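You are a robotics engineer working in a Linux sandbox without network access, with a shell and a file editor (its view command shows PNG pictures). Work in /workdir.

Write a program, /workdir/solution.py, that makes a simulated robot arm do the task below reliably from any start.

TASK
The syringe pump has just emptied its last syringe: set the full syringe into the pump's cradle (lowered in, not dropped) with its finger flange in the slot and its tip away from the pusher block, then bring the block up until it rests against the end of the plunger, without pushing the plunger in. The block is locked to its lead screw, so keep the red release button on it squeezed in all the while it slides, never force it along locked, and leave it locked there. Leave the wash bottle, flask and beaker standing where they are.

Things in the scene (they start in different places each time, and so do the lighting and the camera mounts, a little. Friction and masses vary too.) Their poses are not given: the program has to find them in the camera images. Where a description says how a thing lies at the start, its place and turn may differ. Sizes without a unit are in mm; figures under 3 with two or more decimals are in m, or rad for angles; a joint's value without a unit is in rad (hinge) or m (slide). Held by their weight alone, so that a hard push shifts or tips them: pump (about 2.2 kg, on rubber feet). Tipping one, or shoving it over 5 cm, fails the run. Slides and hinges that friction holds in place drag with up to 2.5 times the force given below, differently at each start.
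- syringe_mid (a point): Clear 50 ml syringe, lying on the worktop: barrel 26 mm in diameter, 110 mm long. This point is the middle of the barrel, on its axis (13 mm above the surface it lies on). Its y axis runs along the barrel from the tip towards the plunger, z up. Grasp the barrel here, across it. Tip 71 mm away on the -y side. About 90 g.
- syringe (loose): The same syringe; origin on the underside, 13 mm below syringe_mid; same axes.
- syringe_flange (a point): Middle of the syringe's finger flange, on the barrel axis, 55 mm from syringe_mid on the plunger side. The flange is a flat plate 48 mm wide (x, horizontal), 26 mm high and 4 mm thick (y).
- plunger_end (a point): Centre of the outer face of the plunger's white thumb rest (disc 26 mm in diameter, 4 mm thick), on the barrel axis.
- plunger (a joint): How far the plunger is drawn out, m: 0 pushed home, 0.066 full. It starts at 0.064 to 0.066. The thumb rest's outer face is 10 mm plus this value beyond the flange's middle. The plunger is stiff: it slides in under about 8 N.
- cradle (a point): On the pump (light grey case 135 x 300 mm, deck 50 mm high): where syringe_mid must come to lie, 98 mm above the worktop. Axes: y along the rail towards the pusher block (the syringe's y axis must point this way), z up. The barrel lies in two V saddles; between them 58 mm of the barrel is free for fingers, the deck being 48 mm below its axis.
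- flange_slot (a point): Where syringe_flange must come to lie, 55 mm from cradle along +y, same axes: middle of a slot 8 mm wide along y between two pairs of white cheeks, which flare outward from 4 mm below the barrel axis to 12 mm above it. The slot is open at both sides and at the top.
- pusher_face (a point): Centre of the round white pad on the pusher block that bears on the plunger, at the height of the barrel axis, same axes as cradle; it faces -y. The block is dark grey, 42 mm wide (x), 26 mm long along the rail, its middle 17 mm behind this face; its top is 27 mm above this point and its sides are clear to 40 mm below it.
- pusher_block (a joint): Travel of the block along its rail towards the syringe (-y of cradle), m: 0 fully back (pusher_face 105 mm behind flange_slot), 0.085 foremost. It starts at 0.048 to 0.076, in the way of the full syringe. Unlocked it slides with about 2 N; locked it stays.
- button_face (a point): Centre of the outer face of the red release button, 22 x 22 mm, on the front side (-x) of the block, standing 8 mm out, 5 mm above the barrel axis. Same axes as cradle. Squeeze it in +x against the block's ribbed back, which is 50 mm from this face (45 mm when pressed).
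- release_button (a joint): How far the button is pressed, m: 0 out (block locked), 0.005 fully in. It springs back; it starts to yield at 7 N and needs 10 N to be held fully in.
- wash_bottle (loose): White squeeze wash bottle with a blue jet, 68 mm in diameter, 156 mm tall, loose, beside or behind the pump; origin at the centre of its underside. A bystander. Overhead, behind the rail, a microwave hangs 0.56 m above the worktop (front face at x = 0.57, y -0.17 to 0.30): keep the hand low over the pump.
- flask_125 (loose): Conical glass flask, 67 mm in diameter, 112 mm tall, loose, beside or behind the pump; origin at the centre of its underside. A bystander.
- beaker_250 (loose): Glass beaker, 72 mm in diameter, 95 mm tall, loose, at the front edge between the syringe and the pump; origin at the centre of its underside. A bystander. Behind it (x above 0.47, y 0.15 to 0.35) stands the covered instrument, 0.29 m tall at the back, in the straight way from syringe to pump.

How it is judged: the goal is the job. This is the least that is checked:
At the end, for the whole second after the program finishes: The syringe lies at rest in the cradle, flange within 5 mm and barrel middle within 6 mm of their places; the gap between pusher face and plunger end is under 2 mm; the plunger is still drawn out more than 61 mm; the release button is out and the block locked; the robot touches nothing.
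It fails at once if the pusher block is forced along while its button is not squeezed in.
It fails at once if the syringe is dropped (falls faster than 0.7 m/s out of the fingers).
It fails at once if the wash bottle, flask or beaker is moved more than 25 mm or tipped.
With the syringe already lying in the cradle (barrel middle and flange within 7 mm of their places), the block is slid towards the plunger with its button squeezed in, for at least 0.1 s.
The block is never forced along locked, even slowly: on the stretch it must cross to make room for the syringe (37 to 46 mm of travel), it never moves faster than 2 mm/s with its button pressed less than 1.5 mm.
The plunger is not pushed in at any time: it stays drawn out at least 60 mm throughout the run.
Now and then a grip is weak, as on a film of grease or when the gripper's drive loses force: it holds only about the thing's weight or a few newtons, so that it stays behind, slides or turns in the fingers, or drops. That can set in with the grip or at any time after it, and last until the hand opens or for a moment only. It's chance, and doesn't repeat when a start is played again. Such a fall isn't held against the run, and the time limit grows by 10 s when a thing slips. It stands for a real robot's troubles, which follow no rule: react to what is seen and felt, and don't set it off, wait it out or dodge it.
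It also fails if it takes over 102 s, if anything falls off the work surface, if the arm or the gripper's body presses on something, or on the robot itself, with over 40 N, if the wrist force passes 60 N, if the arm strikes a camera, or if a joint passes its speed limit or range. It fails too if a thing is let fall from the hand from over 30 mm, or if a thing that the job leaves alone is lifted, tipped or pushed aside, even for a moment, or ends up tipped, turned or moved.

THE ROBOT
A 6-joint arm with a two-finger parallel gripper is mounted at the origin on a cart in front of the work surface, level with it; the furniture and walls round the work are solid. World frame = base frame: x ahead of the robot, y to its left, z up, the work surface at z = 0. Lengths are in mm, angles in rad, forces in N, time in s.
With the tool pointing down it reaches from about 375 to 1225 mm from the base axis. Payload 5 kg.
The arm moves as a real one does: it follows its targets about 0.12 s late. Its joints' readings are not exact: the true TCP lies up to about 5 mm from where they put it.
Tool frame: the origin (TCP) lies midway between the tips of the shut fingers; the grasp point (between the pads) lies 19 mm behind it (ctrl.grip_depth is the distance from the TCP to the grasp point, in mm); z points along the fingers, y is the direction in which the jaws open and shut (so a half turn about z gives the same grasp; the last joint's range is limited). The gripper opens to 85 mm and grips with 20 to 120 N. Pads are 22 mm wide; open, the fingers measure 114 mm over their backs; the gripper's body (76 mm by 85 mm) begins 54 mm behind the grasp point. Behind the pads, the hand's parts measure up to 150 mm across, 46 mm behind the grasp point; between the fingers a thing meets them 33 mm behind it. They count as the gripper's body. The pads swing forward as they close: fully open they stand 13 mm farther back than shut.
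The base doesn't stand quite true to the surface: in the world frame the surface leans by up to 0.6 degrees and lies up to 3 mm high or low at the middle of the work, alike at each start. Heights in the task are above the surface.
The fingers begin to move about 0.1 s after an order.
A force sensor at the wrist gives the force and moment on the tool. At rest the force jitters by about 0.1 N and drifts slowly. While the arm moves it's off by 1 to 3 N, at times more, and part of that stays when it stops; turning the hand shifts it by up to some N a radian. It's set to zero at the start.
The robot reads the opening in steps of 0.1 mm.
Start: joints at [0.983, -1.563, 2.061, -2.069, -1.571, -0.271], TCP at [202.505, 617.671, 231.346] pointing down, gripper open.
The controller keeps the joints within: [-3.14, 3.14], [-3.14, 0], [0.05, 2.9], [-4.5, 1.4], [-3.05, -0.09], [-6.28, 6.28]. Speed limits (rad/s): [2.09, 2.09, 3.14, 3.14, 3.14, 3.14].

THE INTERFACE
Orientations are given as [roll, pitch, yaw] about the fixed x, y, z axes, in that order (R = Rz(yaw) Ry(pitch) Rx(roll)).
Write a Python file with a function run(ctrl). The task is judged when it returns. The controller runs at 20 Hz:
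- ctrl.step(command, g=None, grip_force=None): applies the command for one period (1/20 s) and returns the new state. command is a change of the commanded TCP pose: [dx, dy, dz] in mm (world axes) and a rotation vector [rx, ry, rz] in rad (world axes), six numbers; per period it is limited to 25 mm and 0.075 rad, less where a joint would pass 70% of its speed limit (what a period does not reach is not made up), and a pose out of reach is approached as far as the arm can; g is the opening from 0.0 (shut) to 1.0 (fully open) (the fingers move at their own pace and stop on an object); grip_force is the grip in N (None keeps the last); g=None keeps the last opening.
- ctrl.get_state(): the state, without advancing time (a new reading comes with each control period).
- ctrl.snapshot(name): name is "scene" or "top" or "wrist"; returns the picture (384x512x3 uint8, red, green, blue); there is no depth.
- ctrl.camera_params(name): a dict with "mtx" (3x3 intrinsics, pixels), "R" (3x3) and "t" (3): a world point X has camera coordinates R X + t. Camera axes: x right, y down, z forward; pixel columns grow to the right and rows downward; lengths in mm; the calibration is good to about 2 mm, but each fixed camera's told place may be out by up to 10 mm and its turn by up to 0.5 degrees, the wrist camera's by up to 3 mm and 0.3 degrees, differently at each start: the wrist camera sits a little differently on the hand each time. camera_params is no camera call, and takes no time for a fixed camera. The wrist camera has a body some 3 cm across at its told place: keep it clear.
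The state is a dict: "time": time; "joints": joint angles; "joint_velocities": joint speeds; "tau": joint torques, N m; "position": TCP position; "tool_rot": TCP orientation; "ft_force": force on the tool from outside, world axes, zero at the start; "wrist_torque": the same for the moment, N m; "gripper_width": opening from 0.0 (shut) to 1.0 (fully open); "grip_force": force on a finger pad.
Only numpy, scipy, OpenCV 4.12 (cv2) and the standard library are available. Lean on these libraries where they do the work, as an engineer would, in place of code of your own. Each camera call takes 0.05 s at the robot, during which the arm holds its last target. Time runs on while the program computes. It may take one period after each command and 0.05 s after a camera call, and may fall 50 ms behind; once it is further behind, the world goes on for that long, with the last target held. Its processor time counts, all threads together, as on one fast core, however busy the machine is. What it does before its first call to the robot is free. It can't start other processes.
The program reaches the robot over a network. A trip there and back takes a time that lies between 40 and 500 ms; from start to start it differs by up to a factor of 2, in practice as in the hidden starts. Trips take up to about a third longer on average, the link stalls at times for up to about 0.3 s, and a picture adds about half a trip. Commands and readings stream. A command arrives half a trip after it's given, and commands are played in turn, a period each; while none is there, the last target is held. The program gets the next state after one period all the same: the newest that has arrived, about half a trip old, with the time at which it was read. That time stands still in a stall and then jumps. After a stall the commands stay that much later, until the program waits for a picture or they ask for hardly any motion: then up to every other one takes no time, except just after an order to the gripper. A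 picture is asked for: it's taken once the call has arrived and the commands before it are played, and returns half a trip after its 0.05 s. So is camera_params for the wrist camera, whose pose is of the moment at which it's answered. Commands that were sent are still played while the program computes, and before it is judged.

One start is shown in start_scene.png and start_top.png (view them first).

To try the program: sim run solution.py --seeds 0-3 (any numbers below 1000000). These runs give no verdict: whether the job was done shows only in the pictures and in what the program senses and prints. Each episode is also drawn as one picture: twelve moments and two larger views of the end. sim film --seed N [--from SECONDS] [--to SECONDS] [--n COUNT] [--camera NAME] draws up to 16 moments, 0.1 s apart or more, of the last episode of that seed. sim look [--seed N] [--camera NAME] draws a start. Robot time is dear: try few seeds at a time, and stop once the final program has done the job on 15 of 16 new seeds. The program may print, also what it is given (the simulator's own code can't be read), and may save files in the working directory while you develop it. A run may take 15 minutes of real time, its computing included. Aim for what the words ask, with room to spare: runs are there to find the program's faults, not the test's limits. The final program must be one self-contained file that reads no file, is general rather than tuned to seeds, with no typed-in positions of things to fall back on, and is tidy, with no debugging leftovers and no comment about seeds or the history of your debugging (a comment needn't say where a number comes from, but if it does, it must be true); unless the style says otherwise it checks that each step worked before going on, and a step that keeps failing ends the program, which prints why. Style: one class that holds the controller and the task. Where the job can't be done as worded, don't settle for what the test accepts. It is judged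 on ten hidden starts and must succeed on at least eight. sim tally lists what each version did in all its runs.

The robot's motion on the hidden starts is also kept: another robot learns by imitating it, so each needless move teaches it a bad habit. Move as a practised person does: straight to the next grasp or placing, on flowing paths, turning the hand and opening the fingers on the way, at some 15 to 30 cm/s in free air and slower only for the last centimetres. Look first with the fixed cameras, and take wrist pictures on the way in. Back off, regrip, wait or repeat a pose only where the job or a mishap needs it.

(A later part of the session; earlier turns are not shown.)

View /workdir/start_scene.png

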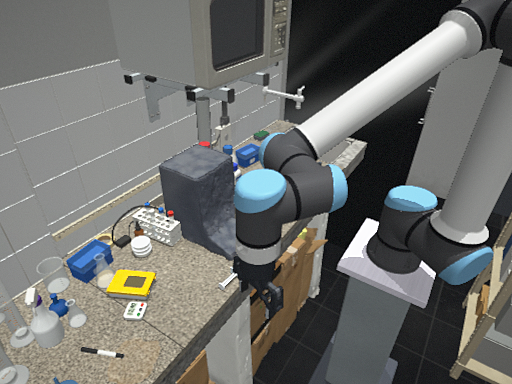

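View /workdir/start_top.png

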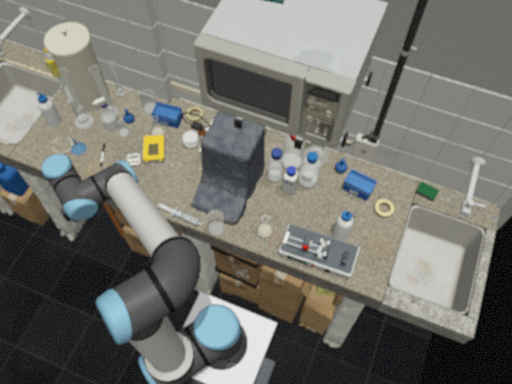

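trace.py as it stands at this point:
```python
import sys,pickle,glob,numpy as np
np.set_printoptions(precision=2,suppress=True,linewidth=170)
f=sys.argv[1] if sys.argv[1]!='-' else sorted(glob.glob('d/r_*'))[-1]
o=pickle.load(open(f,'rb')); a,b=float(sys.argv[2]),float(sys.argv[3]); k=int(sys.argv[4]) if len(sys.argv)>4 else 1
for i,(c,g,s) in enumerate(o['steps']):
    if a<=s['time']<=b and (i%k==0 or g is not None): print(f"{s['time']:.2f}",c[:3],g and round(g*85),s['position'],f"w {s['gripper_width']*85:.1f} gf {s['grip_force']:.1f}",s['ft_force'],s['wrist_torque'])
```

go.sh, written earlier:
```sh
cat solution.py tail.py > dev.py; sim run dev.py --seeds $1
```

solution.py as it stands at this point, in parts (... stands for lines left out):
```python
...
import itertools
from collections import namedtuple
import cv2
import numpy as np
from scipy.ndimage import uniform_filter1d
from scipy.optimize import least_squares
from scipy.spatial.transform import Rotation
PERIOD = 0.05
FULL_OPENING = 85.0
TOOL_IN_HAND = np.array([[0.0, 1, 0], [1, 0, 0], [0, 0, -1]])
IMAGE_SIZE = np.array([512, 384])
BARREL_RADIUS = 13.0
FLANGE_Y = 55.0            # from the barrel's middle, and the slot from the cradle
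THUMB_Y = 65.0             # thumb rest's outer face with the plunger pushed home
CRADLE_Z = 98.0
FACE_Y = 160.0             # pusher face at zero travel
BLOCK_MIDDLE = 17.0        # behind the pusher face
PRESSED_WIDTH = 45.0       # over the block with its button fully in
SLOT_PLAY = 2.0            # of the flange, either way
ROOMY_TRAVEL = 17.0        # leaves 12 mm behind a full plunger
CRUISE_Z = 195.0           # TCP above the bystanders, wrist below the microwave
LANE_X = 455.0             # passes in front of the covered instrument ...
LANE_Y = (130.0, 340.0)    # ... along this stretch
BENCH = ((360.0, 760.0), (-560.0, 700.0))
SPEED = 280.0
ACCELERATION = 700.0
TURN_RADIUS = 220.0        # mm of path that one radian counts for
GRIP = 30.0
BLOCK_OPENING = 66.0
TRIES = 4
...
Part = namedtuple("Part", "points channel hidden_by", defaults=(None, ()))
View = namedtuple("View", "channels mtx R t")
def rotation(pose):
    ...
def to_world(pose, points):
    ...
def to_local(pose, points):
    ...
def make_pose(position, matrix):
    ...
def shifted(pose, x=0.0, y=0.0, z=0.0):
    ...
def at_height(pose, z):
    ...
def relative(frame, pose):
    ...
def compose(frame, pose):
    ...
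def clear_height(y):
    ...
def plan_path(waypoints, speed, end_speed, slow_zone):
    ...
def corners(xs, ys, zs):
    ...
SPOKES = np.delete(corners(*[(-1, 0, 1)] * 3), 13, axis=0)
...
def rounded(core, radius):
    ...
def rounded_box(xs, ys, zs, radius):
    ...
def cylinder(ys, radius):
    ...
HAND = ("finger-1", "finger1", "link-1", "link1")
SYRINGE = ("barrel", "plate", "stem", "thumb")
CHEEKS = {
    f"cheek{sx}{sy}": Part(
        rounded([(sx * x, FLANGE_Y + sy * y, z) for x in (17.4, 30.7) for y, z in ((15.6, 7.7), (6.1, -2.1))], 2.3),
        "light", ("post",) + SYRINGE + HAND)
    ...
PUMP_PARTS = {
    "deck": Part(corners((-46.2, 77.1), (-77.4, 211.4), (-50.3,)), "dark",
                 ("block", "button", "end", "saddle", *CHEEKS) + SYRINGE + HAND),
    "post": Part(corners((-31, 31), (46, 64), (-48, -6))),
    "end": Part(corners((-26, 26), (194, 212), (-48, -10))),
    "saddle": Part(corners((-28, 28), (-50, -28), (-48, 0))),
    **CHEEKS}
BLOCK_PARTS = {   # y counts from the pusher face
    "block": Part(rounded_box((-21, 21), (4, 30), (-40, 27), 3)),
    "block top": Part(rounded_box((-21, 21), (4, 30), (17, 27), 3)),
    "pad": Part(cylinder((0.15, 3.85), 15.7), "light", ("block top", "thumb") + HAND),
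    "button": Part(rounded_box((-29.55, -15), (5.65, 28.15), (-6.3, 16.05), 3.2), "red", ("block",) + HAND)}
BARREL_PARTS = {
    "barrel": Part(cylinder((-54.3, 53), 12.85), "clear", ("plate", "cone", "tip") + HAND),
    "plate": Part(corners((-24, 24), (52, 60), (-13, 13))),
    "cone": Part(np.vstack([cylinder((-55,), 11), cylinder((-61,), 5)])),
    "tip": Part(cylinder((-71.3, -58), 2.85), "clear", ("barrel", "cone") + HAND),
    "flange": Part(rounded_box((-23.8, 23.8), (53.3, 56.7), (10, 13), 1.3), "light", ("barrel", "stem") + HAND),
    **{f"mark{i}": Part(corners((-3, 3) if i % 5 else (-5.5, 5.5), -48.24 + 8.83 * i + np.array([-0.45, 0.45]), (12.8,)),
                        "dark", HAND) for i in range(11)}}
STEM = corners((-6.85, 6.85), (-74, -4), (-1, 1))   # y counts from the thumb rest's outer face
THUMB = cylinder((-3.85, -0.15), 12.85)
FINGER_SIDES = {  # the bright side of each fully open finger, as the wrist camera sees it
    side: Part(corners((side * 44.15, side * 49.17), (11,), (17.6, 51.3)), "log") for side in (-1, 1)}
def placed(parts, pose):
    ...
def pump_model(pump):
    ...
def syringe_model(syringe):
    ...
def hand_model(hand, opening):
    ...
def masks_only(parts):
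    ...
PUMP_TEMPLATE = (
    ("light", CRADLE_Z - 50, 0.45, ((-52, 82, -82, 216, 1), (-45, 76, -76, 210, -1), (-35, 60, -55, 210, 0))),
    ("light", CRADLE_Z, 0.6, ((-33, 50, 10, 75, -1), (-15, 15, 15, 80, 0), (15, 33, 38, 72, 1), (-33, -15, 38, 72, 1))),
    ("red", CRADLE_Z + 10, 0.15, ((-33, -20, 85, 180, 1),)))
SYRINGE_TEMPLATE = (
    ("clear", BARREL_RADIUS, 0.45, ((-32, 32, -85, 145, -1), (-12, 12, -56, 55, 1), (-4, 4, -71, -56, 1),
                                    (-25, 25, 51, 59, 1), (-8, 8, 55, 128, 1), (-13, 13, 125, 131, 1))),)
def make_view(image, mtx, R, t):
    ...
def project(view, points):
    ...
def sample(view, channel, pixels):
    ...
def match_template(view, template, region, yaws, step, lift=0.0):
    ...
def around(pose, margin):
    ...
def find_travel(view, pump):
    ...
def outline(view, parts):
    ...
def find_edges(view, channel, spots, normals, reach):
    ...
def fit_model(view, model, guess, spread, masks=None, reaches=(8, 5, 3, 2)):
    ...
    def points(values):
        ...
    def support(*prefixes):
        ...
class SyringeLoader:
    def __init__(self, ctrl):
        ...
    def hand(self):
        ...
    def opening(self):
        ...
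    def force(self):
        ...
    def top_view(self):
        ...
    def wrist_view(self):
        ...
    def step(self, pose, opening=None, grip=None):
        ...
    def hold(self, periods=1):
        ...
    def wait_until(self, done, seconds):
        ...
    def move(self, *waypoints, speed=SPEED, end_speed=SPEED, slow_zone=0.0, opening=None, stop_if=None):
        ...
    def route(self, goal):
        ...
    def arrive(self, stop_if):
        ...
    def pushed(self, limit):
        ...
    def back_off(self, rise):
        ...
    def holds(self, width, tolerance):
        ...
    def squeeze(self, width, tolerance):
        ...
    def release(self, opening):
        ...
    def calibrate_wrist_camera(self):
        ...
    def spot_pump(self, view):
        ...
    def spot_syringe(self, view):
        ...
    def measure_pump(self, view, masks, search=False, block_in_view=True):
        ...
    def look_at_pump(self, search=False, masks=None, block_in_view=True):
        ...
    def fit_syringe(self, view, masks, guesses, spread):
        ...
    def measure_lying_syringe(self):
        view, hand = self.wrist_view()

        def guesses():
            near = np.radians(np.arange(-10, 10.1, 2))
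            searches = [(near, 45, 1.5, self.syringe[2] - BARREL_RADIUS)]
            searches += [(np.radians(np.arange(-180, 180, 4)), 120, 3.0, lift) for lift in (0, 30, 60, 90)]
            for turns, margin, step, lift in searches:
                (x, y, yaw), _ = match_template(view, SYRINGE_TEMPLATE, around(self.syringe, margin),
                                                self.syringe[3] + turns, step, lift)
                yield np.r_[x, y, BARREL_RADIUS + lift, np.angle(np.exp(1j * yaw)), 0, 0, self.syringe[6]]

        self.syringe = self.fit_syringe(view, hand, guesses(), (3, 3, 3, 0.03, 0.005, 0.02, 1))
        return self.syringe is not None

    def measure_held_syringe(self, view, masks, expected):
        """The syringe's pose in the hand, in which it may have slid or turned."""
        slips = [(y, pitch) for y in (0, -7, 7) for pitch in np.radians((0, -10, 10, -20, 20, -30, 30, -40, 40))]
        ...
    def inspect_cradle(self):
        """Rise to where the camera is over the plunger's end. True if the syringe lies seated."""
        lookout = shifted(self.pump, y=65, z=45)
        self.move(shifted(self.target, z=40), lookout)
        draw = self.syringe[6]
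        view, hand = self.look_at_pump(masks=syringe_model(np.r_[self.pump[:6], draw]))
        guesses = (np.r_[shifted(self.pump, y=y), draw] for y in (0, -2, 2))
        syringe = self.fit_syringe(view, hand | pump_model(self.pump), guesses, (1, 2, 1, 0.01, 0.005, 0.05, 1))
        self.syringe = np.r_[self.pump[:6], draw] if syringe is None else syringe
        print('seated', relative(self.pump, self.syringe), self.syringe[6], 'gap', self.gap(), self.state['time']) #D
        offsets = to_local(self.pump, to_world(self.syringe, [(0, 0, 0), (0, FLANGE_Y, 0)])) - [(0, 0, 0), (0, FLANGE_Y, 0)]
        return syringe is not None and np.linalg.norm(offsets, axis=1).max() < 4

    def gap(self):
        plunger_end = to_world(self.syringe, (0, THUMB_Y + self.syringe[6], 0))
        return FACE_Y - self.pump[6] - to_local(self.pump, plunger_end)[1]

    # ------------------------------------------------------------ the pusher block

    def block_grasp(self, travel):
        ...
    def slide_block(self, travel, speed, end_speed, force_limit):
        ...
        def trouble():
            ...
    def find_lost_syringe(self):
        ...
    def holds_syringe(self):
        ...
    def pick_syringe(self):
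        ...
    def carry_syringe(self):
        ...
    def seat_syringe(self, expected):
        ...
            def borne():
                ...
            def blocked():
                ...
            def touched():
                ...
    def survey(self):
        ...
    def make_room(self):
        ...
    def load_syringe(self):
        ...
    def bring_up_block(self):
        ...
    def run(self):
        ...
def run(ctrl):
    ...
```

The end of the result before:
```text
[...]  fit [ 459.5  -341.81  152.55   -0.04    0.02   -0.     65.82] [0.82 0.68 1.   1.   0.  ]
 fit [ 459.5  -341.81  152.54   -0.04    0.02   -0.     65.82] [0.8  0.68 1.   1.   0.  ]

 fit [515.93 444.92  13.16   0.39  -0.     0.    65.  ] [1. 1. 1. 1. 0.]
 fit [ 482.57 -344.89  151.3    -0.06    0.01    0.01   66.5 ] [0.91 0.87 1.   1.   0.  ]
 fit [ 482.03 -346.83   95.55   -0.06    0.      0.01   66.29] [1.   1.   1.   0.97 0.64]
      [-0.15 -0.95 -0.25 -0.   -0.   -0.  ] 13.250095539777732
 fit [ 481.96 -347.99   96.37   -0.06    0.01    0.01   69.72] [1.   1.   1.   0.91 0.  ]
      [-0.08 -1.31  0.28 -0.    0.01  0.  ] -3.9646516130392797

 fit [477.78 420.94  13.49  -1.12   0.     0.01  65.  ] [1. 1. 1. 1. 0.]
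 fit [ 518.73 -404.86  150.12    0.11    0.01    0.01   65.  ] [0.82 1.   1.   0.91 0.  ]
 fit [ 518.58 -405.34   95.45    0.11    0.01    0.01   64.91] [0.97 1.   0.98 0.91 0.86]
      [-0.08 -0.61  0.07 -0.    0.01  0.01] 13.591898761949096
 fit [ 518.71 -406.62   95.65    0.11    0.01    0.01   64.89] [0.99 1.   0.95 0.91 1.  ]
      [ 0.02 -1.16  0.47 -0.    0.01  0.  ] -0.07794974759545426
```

```bash
cd /workdir; python3 - <<'E'
s=open('solution.py').read()
a=s.index("        draw = self.syringe[6]\n"); b=s.index("    def gap(self)")
s=s[:a]+'''        draw = self.syringe[6]
        view, masks = self.look_at_pump(masks=syringe_model(np.r_[self.pump[:6], draw]))
        masks |= pump_model(self.pump)
        guesses = (np.r_[shifted(self.pump, y=y), draw] for y in (-0.5, -3, 2))
        spread = (1, 2, 0.5, 0.01, 0.005, 0.05)
        syringe = self.fit_syringe(view, masks, guesses, (*spread, 0))
        if syringe is None:
            self.syringe = np.r_[self.pump[:6], draw]
            return False
        # A short reach, lest the thumb rest be taken for the white pad right behind it.
        self.syringe, support = fit_model(view, syringe_model, syringe, (*spread, 1), masks, (3, 2, 2))
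        print('seated', relative(self.pump, self.syringe), self.syringe[6], 'gap', self.gap(), support('thumb'), self.state['time']) #D
        points = [(0, 0, 0), (0, FLANGE_Y, 0)]
        return np.linalg.norm(to_world(self.syringe, points) - to_world(self.pump, points), axis=1).max() < 4

'''+s[b:]
s=s.replace("self.syringe, support = fit_model(view, syringe_model, syringe","self.syringe, support = fit_model(view, syringe_model, syringe")
s=s.replace("(3, 3, 3, 0.03, 0.005, 0.02, 1))","(3, 3, 3, 0.03, 0.005, 0.02, 0))")
open('solution.py','w').write(s)
E
sh go.sh 2,4-8 | grep -v spot
```

```text
seed 2: ran (25.84 s, 0.33 s of it while the program computed)
  peaks (forces smoothed over 0.04 s; joint_speed as a share of its limit): {'wrist_N': 19.39, 'joint_speed': 0.37}
  printed:
    cal [ 0.603 -0.972 -0.517] 0.8769230769230769
    pump [ 459.284 -342.982   95.594   -0.037    0.001    0.001   50.703] [0.992 0.969 0.955 0.   ]
    pump [ 460.056 -341.847   95.844   -0.05     0.002    0.002   17.568] [0.968 0.    0.953 0.   ]
     fit [439.446 384.856  11.815   0.03   -0.005  -0.004  65.   ] [0.805 0.969 1.    1.    0.6  ]
     fit [ 460.179 -342.502  150.432   -0.048    0.012   -0.005   65.   ] [0.912 0.667 1.    1.    0.   ]
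    held [ 0.11  -0.632 10.668  0.002  0.01  -0.007]
    pump [ 460.808 -342.075   95.184   -0.05     0.003    0.001   17.568] [1.    0.844 0.    0.   ]
    touch 0.13524696919876078 [-1.408  2.655 10.122] 18.3083
    pump [ 460.665 -340.77    95.82    -0.05     0.002    0.003   16.994] [0.947 0.918 0.8   0.794]
     fit [ 460.55  -340.956   95.32    -0.049   -0.002   -0.014   65.   ] [0.903 0.611 1.    1.    0.914]
    seated [-0.111 -0.271 -0.587  0.    -0.005 -0.017] 65.07698444551876 gap 13.20160132129189 0.9142857142857143 19.975
    pump [ 461.807 -342.122   95.693   -0.06     0.001    0.003   31.524] [0.948 0.943 0.964 0.167]
     fit [ 461.516 -344.204   94.635   -0.06    -0.009   -0.012   65.077] [0.943 0.944 1.    1.    0.462]
    seated [-0.17  -2.24  -1.202  0.    -0.012 -0.014] 65.19361250296399 gap 0.5315497551868731 0.46153846153846156 24.4167
    Done: the block rests against the plunger, which is drawn out 65.2 mm.
    log d/r_1799223198849.pkl t 24.475
seed 4: ran (26.09 s, 0.37 s of it while the program computed)
  peaks (forces smoothed over 0.04 s; joint_speed as a share of its limit): {'wrist_N': 25.64, 'joint_speed': 0.38}
  printed:
    cal [ 0.421  1.672 -2.664] 0.904
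    pump [ 478.663 -367.155   95.541    0.043    0.001    0.005   53.937] [0.845 0.969 1.    0.   ]
    pump [ 479.109 -365.247   95.873    0.037    0.001    0.005   17.629] [0.941 0.    0.976 0.   ]
     fit [509.812 449.281  12.702  -0.389  -0.005   0.006  65.   ] [0.983 1.    1.    1.    0.   ]
     fit [ 479.137 -365.165  149.633    0.039    0.007    0.01    65.   ] [0.838 1.    0.922 0.957 0.   ]
    held [-0.147 -0.098  9.802  0.002  0.005  0.004]
    pump [ 478.976 -366.248   94.639    0.038    0.001    0.005   17.629] [1.   0.92 0.   0.  ]
    touch 0.3181521788176269 [-4.793  5.688 18.161] 18.775
    pump [ 478.915 -365.031   95.375    0.037    0.003    0.006   16.807] [0.919 0.917 0.625 0.659]
     fit [ 478.861 -365.94    95.049    0.037   -0.003   -0.014   65.   ] [0.781 1.    0.902 0.989 0.629]
    seated [-0.094 -1.061 -0.477  0.001 -0.008 -0.02 ] 65.161194504433 gap 14.096298072678792 0.6285714285714286 20.3
    pump [ 479.14  -365.582   95.383    0.035    0.002    0.006   31.725] [0.919 0.906 1.    0.429]
     fit [ 479.045 -368.297   94.762    0.035   -0.001   -0.01    65.161] [0.828 1.    0.89  1.    0.214]
    seated [-0.211 -3.035 -0.986  0.    -0.007 -0.019] 66.14443445004811 gap 0.16848698084871216 0.75 24.6917
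    Done: the block rests against the plunger, which is drawn out 66.1 mm.
    log d/r_1799223200689.pkl t 24.7417
seed 5: ran (26.0 s, 0.37 s of it while the program computed)
  peaks (forces smoothed over 0.04 s; joint_speed as a share of its limit): {'wrist_N': 17.53, 'joint_speed': 0.38}
  printed:
    cal [ 0.96   3.275 -1.229] 0.8740157480314961
    pump [ 476.49  -333.504   94.821    0.199    0.006    0.002   48.299] [0.938 0.953 0.957 0.   ]
    pump [ 477.046 -331.856   94.888    0.189    0.006    0.003   17.43 ] [0.947 0.    0.977 0.   ]
     fit [471.216 422.334  11.907  -0.694  -0.005   0.004  65.   ] [0.974 0.946 1.    1.    0.   ]
     fit [ 477.25  -332.174  145.732    0.186    0.006    0.003   65.   ] [0.835 1.    0.922 0.933 0.   ]
    held [ 0.039 -0.135  6.919 -0.002 -0.    -0.   ]
    pump [ 477.918 -332.145   94.567    0.19     0.005    0.003   17.43 ] [1.    0.838 0.    0.   ]
    touch 0.3397284599601562 [1.354 1.791 7.299] 18.5583
    pump [ 477.49  -331.347   94.795    0.189    0.007    0.004   16.241] [0.911 0.83  0.704 0.698]
     fit [ 477.295 -331.414   95.117    0.187    0.008   -0.004   65.   ] [0.827 1.    0.903 0.944 0.571]
    seated [-0.307 -1.514 -1.218 -0.    -0.017 -0.013] 66.75239611317055 gap 13.541226627606392 0.6285714285714286 20.1667
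    pump [ 478.949 -332.073   94.858    0.177    0.006    0.004   30.714] [0.913 0.881 0.897 0.833]
     fit [ 479.232 -335.022   93.742    0.176   -0.005   -0.001   66.752] [0.809 1.    0.846 0.955 0.286]
    seated [-0.23  -2.86  -0.977 -0.001 -0.011 -0.005] 66.6173267393078 gap 0.5361285636672051 0.2857142857142857 24.5667
    Done: the block rests against the plunger, which is drawn out 66.6 mm.
    log d/r_1799223200011.pkl t 24.625
seed 6: ran (27.79 s, 0.35 s of it while the program computed)
  peaks (forces smoothed over 0.04 s; joint_speed as a share of its limit): {'wrist_N': 19.94, 'joint_speed': 0.38}
  printed:
    cal [1.275 1.132 1.84 ] 0.8955223880597015
    pump [ 469.047 -364.601   96.05     0.049   -0.001    0.006   75.561] [0.997 0.985 0.957 0.   ]
    pump [ 469.243 -362.678   96.262    0.045   -0.       0.005   17.385] [0.979 0.    0.97  0.   ]
     fit [459.983 491.609  12.998  -0.82   -0.004   0.004  65.   ] [1. 1. 1. 1. 0.]
     fit [ 469.364 -362.693  150.113    0.045    0.006    0.01    65.   ] [0.887 0.974 1.    1.    0.   ]
    held [-0.102 -0.146  9.936 -0.     0.006  0.004]
    pump [ 469.302 -363.509   94.993    0.045    0.001    0.006   17.385] [1.    0.898 0.    0.   ]
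    touch 0.04441200106754195 [-5.768  6.275 19.49 ] 20.35
    pump [ 469.165 -362.486   95.716    0.045    0.001    0.007   16.383] [0.928 0.874 0.613 0.833]
     fit [ 469.03  -363.169   95.094    0.044   -0.002    0.008   65.   ] [1.    1.    1.    1.    0.611]
    seated [-0.191 -1.104 -1.057  0.    -0.008 -0.001] 65.48891025978216 gap 14.236856237805625 0.6285714285714286 21.9083
    pump [ 469.55  -362.953   95.785    0.042    0.001    0.007   31.446] [0.933 0.884 0.897 0.5  ]
     fit [ 469.507 -365.752   94.924    0.042   -0.002    0.006   65.489] [0.989 1.    1.    1.    0.214]
    seated [-0.167 -3.053 -1.136  0.    -0.005 -0.003] 66.24766997955314 gap 0.36048880956573726 0.4166666666666667 26.3833
    Done: the block rests against the plunger, which is drawn out 66.2 mm.
    log d/r_1799223203291.pkl t 26.425
seed 7: ran (25.59 s, 0.35 s of it while the program computed)
  peaks (forces smoothed over 0.04 s; joint_speed as a share of its limit): {'wrist_N': 27.57, 'joint_speed': 0.34}
  printed:
    cal [-0.497  1.093  0.43 ] 0.916030534351145
    pump [ 497.77  -314.051   95.877    0.004   -0.       0.003   56.207] [0.989 0.864 1.    0.   ]
    pump [ 498.759 -312.91    93.542   -0.004    0.014    0.001   16.987] [0.681 0.    0.822 0.   ]
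     fit [440.584 411.18   14.562  -0.586   0.013   0.002  65.   ] [0.973 1.    1.    1.    0.645]
     fit [ 498.598 -314.066  145.468   -0.001    0.001    0.004   65.   ] [0.98 1.   1.   1.   0.  ]
    held [-0.11  -0.642  7.936  0.003 -0.013  0.003]
    pump [ 498.581 -313.139   94.738   -0.006   -0.       0.003   16.987] [1.    0.883 0.    0.   ]
    touch 0.5521488516948239 [-3.283  0.546  7.892] 18.3
    pump [ 498.543 -311.914   95.773   -0.007   -0.       0.004   17.383] [0.927 0.8   0.969 0.447]
     fit [ 498.426 -312.519   95.638   -0.007    0.003   -0.042   65.   ] [0.914 1.    0.957 0.966 0.543]
    seated [-0.151 -1.323 -0.867  0.    -0.005 -0.048] 65.8484371897002 gap 13.09385027748732 0.5714285714285714 19.8417
    pump [ 499.538 -312.59    95.738   -0.014   -0.       0.004   30.645] [0.928 0.782 1.    0.5  ]
     fit [ 499.437 -314.595   95.499   -0.014    0.002   -0.039   65.848] [0.933 1.    0.943 0.989 0.308]
    seated [-0.096 -2.385 -0.675  0.    -0.001 -0.044] 66.57715941235426 gap 0.1633688134172928 0.75 24.1833
    Done: the block rests against the plunger, which is drawn out 66.6 mm.
    log d/r_1799223226123.pkl t 24.2333
seed 8: ran (26.15 s, 0.34 s of it while the program computed)
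  peaks (forces smoothed over 0.04 s; joint_speed as a share of its limit): {'wrist_N': 28.94, 'joint_speed': 0.37}
  printed:
    cal [-0.861  0.539  0.627] 0.8636363636363636
    pump [ 471.528 -270.565   95.83     0.174    0.001    0.      72.17 ] [0.997 0.985 1.    0.   ]
    pump [ 470.449 -269.513   90.946    0.16     0.005   -0.001   19.381] [0.713 0.    0.854 0.   ]
     fit [456.193 419.017  12.918  -0.448   0.003   0.     65.   ] [1.    1.    1.    1.    0.273]
     fit [ 470.545 -270.114  144.31     0.163    0.006   -0.001   65.   ] [1.   1.   1.   0.99 0.  ]
    held [ 0.086 -0.499  9.413  0.003  0.001 -0.   ]
    pump [ 472.809 -269.399   94.754    0.162    0.003    0.001   19.381] [1.    0.885 0.    0.   ]
    touch 0.4593311885708715 [-6.686  3.48  21.571] 18.5417
    pump [ 472.422 -268.284   95.536    0.16     0.004    0.002   16.854] [0.927 0.835 0.656 0.756]
     fit [ 472.533 -269.88    94.892    0.161   -0.005   -0.032   65.   ] [0.967 1.    0.989 0.977 0.6  ]
    seated [-0.136 -1.514 -0.551  0.    -0.009 -0.034] 64.90782547491393 gap 14.757198714891473 0.6 20.125
    pump [ 473.933 -269.292   95.728    0.151    0.003    0.002   31.742] [0.94  0.874 0.929 0.5  ]
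     fit [ 474.105 -271.214   95.907    0.149    0.007   -0.03    64.908] [0.966 1.    1.    0.953 0.615]
    seated [-0.15  -2.427 -0.361 -0.001 -0.001 -0.033] 65.4897093800437 gap 0.1951461908882095 0.6153846153846154 24.7333
    Done: the block rests against the plunger, which is drawn out 65.5 mm.
    log d/r_1799223227437.pkl t 24.7833
seed 2 drawn, picture: /workdir/pics/film_15_2.png
seed 4 drawn, picture: /workdir/pics/film_15_4.png
seed 5 drawn, picture: /workdir/pics/film_15_5.png
seed 6 drawn, picture: /workdir/pics/film_15_6.png
seed 7 drawn, picture: /workdir/pics/film_15_7.png
seed 8 drawn, picture: /workdir/pics/film_15_8.png
6 run
```

```bash
cd /workdir; cat > v5.py <<'E'
import pickle,glob,sys
from solution import *
cols=[]
for f in sys.argv[1:]:
    o=pickle.load(open(f,'rb')); n=len(o['pics'])
    for k in (n-2,n-1):
        im=o['pics'][k][1]; sc=3.6; I=cv2.resize(im[...,::-1],None,fx=sc,fy=sc,interpolation=2)
        for F in {F['name']:F for F in o['fits'] if F['pic']==k}.values():
            v=make_view(im,*F['cam']); parts={k:Part(*p) for k,p in F['parts'].items()}
            names,a,b,sh,sp,nn=outline(v,parts)
            for q in set(names.tolist()):
                m=names==q; off=find_edges(v,parts[q].channel,sp[m],nn[m],2)
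                for q,e in zip(sp[m],off): cv2.circle(I,tuple(np.round(((q+.5)*sc-.5)*8).astype(int)),8,(0,200,0) if abs(e)<.8 else (255,0,255),-1,cv2.LINE_AA,3)
        cols.append(I[:1250,560:1070])
cv2.imwrite('a.png',np.hstack(cols))
E
python3 v5.py d/r_1799223200689.pkl d/r_1799223200011.pkl; python3 trace.py d/r_1799223200689.pkl 21.5 23.9 
```

View /workdir/a.png

```text
21.51 [-0.    0.   -0.16] None [ 471.44 -205.08   91.89] w 66.0 gf 0.0 [-0.82  0.67 -0.43] [-0.02 -0.   -0.  ]
21.56 [0. 0. 0.] 0.0 [ 471.3  -204.93   87.73] w 66.0 gf 0.0 [-0.59  0.29 -0.34] [-0.01 -0.01  0.  ]
21.61 [0. 0. 0.] None [ 471.23 -204.86   84.86] w 66.0 gf 0.0 [-0.12 -0.54 -0.74] [-0.01 -0.01  0.  ]
21.66 [0. 0. 0.] None [ 471.21 -204.85   83.2 ] w 66.0 gf 0.0 [ 0.38  0.29 -0.37] [-0.01 -0.02  0.  ]
21.71 [0. 0. 0.] None [ 471.23 -204.87   82.34] w 66.0 gf 0.0 [ 0.24 -0.15  0.06] [-0.01 -0.02  0.  ]
21.76 [0. 0. 0.] None [ 471.27 -204.9    82.  ] w 63.6 gf 0.0 [ 0.17 -0.2  -0.01] [-0.02 -0.01 -0.  ]
21.81 [0. 0. 0.] None [ 471.31 -204.93   81.88] w 56.7 gf 0.0 [ 0.24 -0.17  0.22] [-0.02 -0.03  0.  ]
21.87 [0. 0. 0.] None [ 471.18 -205.04   81.86] w 48.1 gf 4.5 [-8.85  0.18  9.45] [ 0.02  2.58 -0.01]
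21.90 [0. 0. 0.] None [ 471.45 -205.15   82.07] w 44.3 gf 30.2 [-0.89  1.77  8.53] [ 0.6   1.02 -0.02]
21.97 [ 0.01 -0.28 -0.  ] None [ 471.59 -205.22   82.19] w 44.3 gf 31.5 [-1.06  1.28  8.85] [ 0.4   0.74 -0.05]
22.00 [ 0.03 -0.78 -0.  ] None [ 471.6  -205.22   82.19] w 44.3 gf 31.5 [-1.04  1.32  8.74] [ 0.4   0.74 -0.05]
22.06 [ 0.05 -1.28 -0.  ] None [ 471.59 -205.22   82.19] w 44.3 gf 31.5 [-0.99  1.33  8.6 ] [ 0.4   0.75 -0.06]
22.11 [ 0.05 -1.5  -0.  ] None [ 471.58 -205.26   82.18] w 44.3 gf 31.6 [-1.17  2.33  9.13] [ 0.65  0.77 -0.04]
22.17 [ 0.06 -1.5  -0.  ] None [ 471.58 -205.47   82.17] w 44.3 gf 31.8 [-1.62  3.92 10.74] [ 1.01  0.9  -0.03]
22.20 [ 0.06 -1.5  -0.  ] None [ 471.6  -205.79   82.17] w 44.3 gf 31.8 [-1.61  3.87 10.66] [ 1.02  0.93 -0.03]
22.25 [ 0.06 -1.5  -0.  ] None [ 471.62 -206.63   82.17] w 44.3 gf 31.8 [-1.67  4.3  10.43] [ 1.01  0.93 -0.04]
22.31 [ 0.05 -1.46 -0.  ] None [ 471.68 -208.02   82.16] w 44.3 gf 31.8 [-1.46  3.83  9.97] [ 1.    0.96 -0.04]
22.36 [ 0.04 -1.18 -0.  ] None [ 471.73 -209.4    82.15] w 44.3 gf 31.7 [-1.48  3.62 10.11] [ 0.99  0.95 -0.04]
22.42 [ 0.03 -0.81 -0.  ] None [ 471.79 -211.1    82.15] w 44.3 gf 31.7 [-1.7   3.86 10.1 ] [ 0.98  0.96 -0.03]
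22.46 [ 0.02 -0.48 -0.  ] None [ 471.83 -212.33   82.14] w 44.3 gf 31.7 [-2.02  4.25 10.23] [ 0.99  0.96 -0.02]
22.51 [ 0.01 -0.4  -0.  ] None [ 471.88 -213.77   82.13] w 44.3 gf 31.7 [-1.83  3.64 10.07] [ 0.97  0.97 -0.05]
22.55 [ 0.01 -0.4  -0.  ] None [ 471.92 -214.86   82.13] w 44.3 gf 31.7 [-1.86  3.4  10.02] [ 0.95  0.97 -0.03]
22.61 [ 0.01 -0.4  -0.  ] None [ 471.97 -216.08   82.13] w 44.3 gf 31.7 [-1.63  3.42  9.75] [ 0.94  0.97 -0.03]
22.66 [ 0.01 -0.35 -0.  ] None [ 471.99 -216.82   82.12] w 44.3 gf 31.7 [-2.03  3.43  9.88] [ 0.95  0.96 -0.04]
22.71 [ 0.01 -0.28 -0.  ] None [ 472.   -217.38   82.12] w 44.3 gf 31.7 [-1.81  3.19 10.23] [ 0.95  0.95 -0.03]
22.75 [ 0.01 -0.22 -0.  ] None [ 472.02 -217.77   82.12] w 44.3 gf 31.7 [-2.24  4.17 10.4 ] [ 1.12  0.96 -0.02]
22.81 [ 0.01 -0.15 -0.  ] None [ 472.04 -218.24   82.11] w 44.3 gf 31.8 [-2.39  3.93 10.48] [ 1.06  0.95 -0.02]
22.86 [ 0.   -0.08 -0.  ] None [ 472.05 -218.61   82.11] w 44.3 gf 31.8 [-2.14  3.73 10.19] [ 1.05  0.95 -0.03]
22.91 [ 0.   -0.01 -0.  ] None [ 472.06 -218.93   82.11] w 44.3 gf 31.8 [-1.7   3.69 10.34] [ 1.05  0.95 -0.02]
22.95 [0. 0. 0.] None [ 472.07 -219.15   82.11] w 44.3 gf 31.8 [-1.72  3.83 10.01] [ 1.05  0.95 -0.03]
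23.01 [0. 0. 0.] None [ 472.08 -219.35   82.09] w 44.3 gf 32.1 [-2.25  6.54 12.05] [1.77 1.01 0.01]
23.04 [0. 0. 0.] None [ 472.08 -219.38   82.08] w 44.3 gf 32.2 [-2.54  7.75 13.46] [2.07 1.1  0.02]
23.11 [0. 0. 0.] 66 [ 472.08 -219.39   82.07] w 44.3 gf 32.4 [-2.67  8.6  14.22] [2.29 1.16 0.02]
23.16 [0. 0. 0.] None [ 472.08 -219.39   82.07] w 44.3 gf 32.4 [-2.9   8.65 14.25] [2.32 1.15 0.03]
23.19 [0. 0. 0.] None [ 472.08 -219.39   82.07] w 44.3 gf 32.4 [-2.72  8.67 14.34] [2.33 1.16 0.02]
23.27 [0. 0. 0.] None [ 472.08 -219.4    82.07] w 44.3 gf 32.4 [-2.79  8.54 14.27] [2.33 1.16 0.01]
23.31 [0. 0. 0.] None [ 471.91 -219.39   81.97] w 46.8 gf 4.7 [-9.35  1.98  4.33] [ 0.6   2.65 -0.06]
23.35 [ 0.  -0.   0.3] None [ 471.42 -219.22   81.55] w 52.6 gf 1.4 [-5.08 -0.16 -4.57] [-0.08  1.08 -0.01]
23.42 [ 0.01 -0.    1.17] None [ 471.76 -219.4    81.69] w 62.2 gf 0.0 [ 0.29 -0.08  0.01] [-0.03 -0.03  0.  ]
23.45 [ 0.02 -0.01  2.63] None [ 471.84 -219.48   81.77] w 65.5 gf 0.0 [ 0.29 -0.34  0.25] [-0.03 -0.03 -0.  ]
23.52 [ 0.03 -0.01  4.37] None [ 471.88 -219.52   81.85] w 66.0 gf 0.0 [ 0.31 -0.2  -0.03] [-0.02 -0.01  0.  ]
23.56 [ 0.04 -0.02  5.78] None [ 471.83 -219.48   82.06] w 66.0 gf 0.0 [ 0.25  0.03 -0.47] [-0.01 -0.01  0.  ]
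23.61 [ 0.04 -0.02  6.2 ] None [ 471.81 -219.46   82.87] w 66.0 gf 0.0 [-0.01 -0.22 -0.91] [-0.01 -0.   -0.  ]
23.65 [ 0.09 -1.02  5.95] None [ 471.78 -219.43   84.32] w 66.0 gf 0.0 [ 0.06 -0.22 -1.07] [-0.   -0.01  0.  ]
23.71 [ 0.19 -2.86  5.24] None [ 471.76 -219.4    87.93] w 66.0 gf 0.0 [ 0.2  -0.66 -0.99] [-0.   -0.01 -0.01]
23.75 [ 0.3  -4.8   4.84] None [ 471.79 -219.4    91.65] w 66.0 gf 0.0 [ 0.17  0.12 -0.34] [-0.02 -0.02 -0.  ]
23.82 [ 0.42 -6.9   4.44] None [ 471.9  -219.69   98.9 ] w 66.0 gf 0.0 [0.98 0.04 0.25] [ 0.03 -0.01 -0.01]
23.86 [ 0.54 -9.06  3.96] None [ 472.03 -220.42  103.68] w 66.0 gf 0.0 [0.74 0.32 0.  ] [ 0.07 -0.01  0.  ]
```

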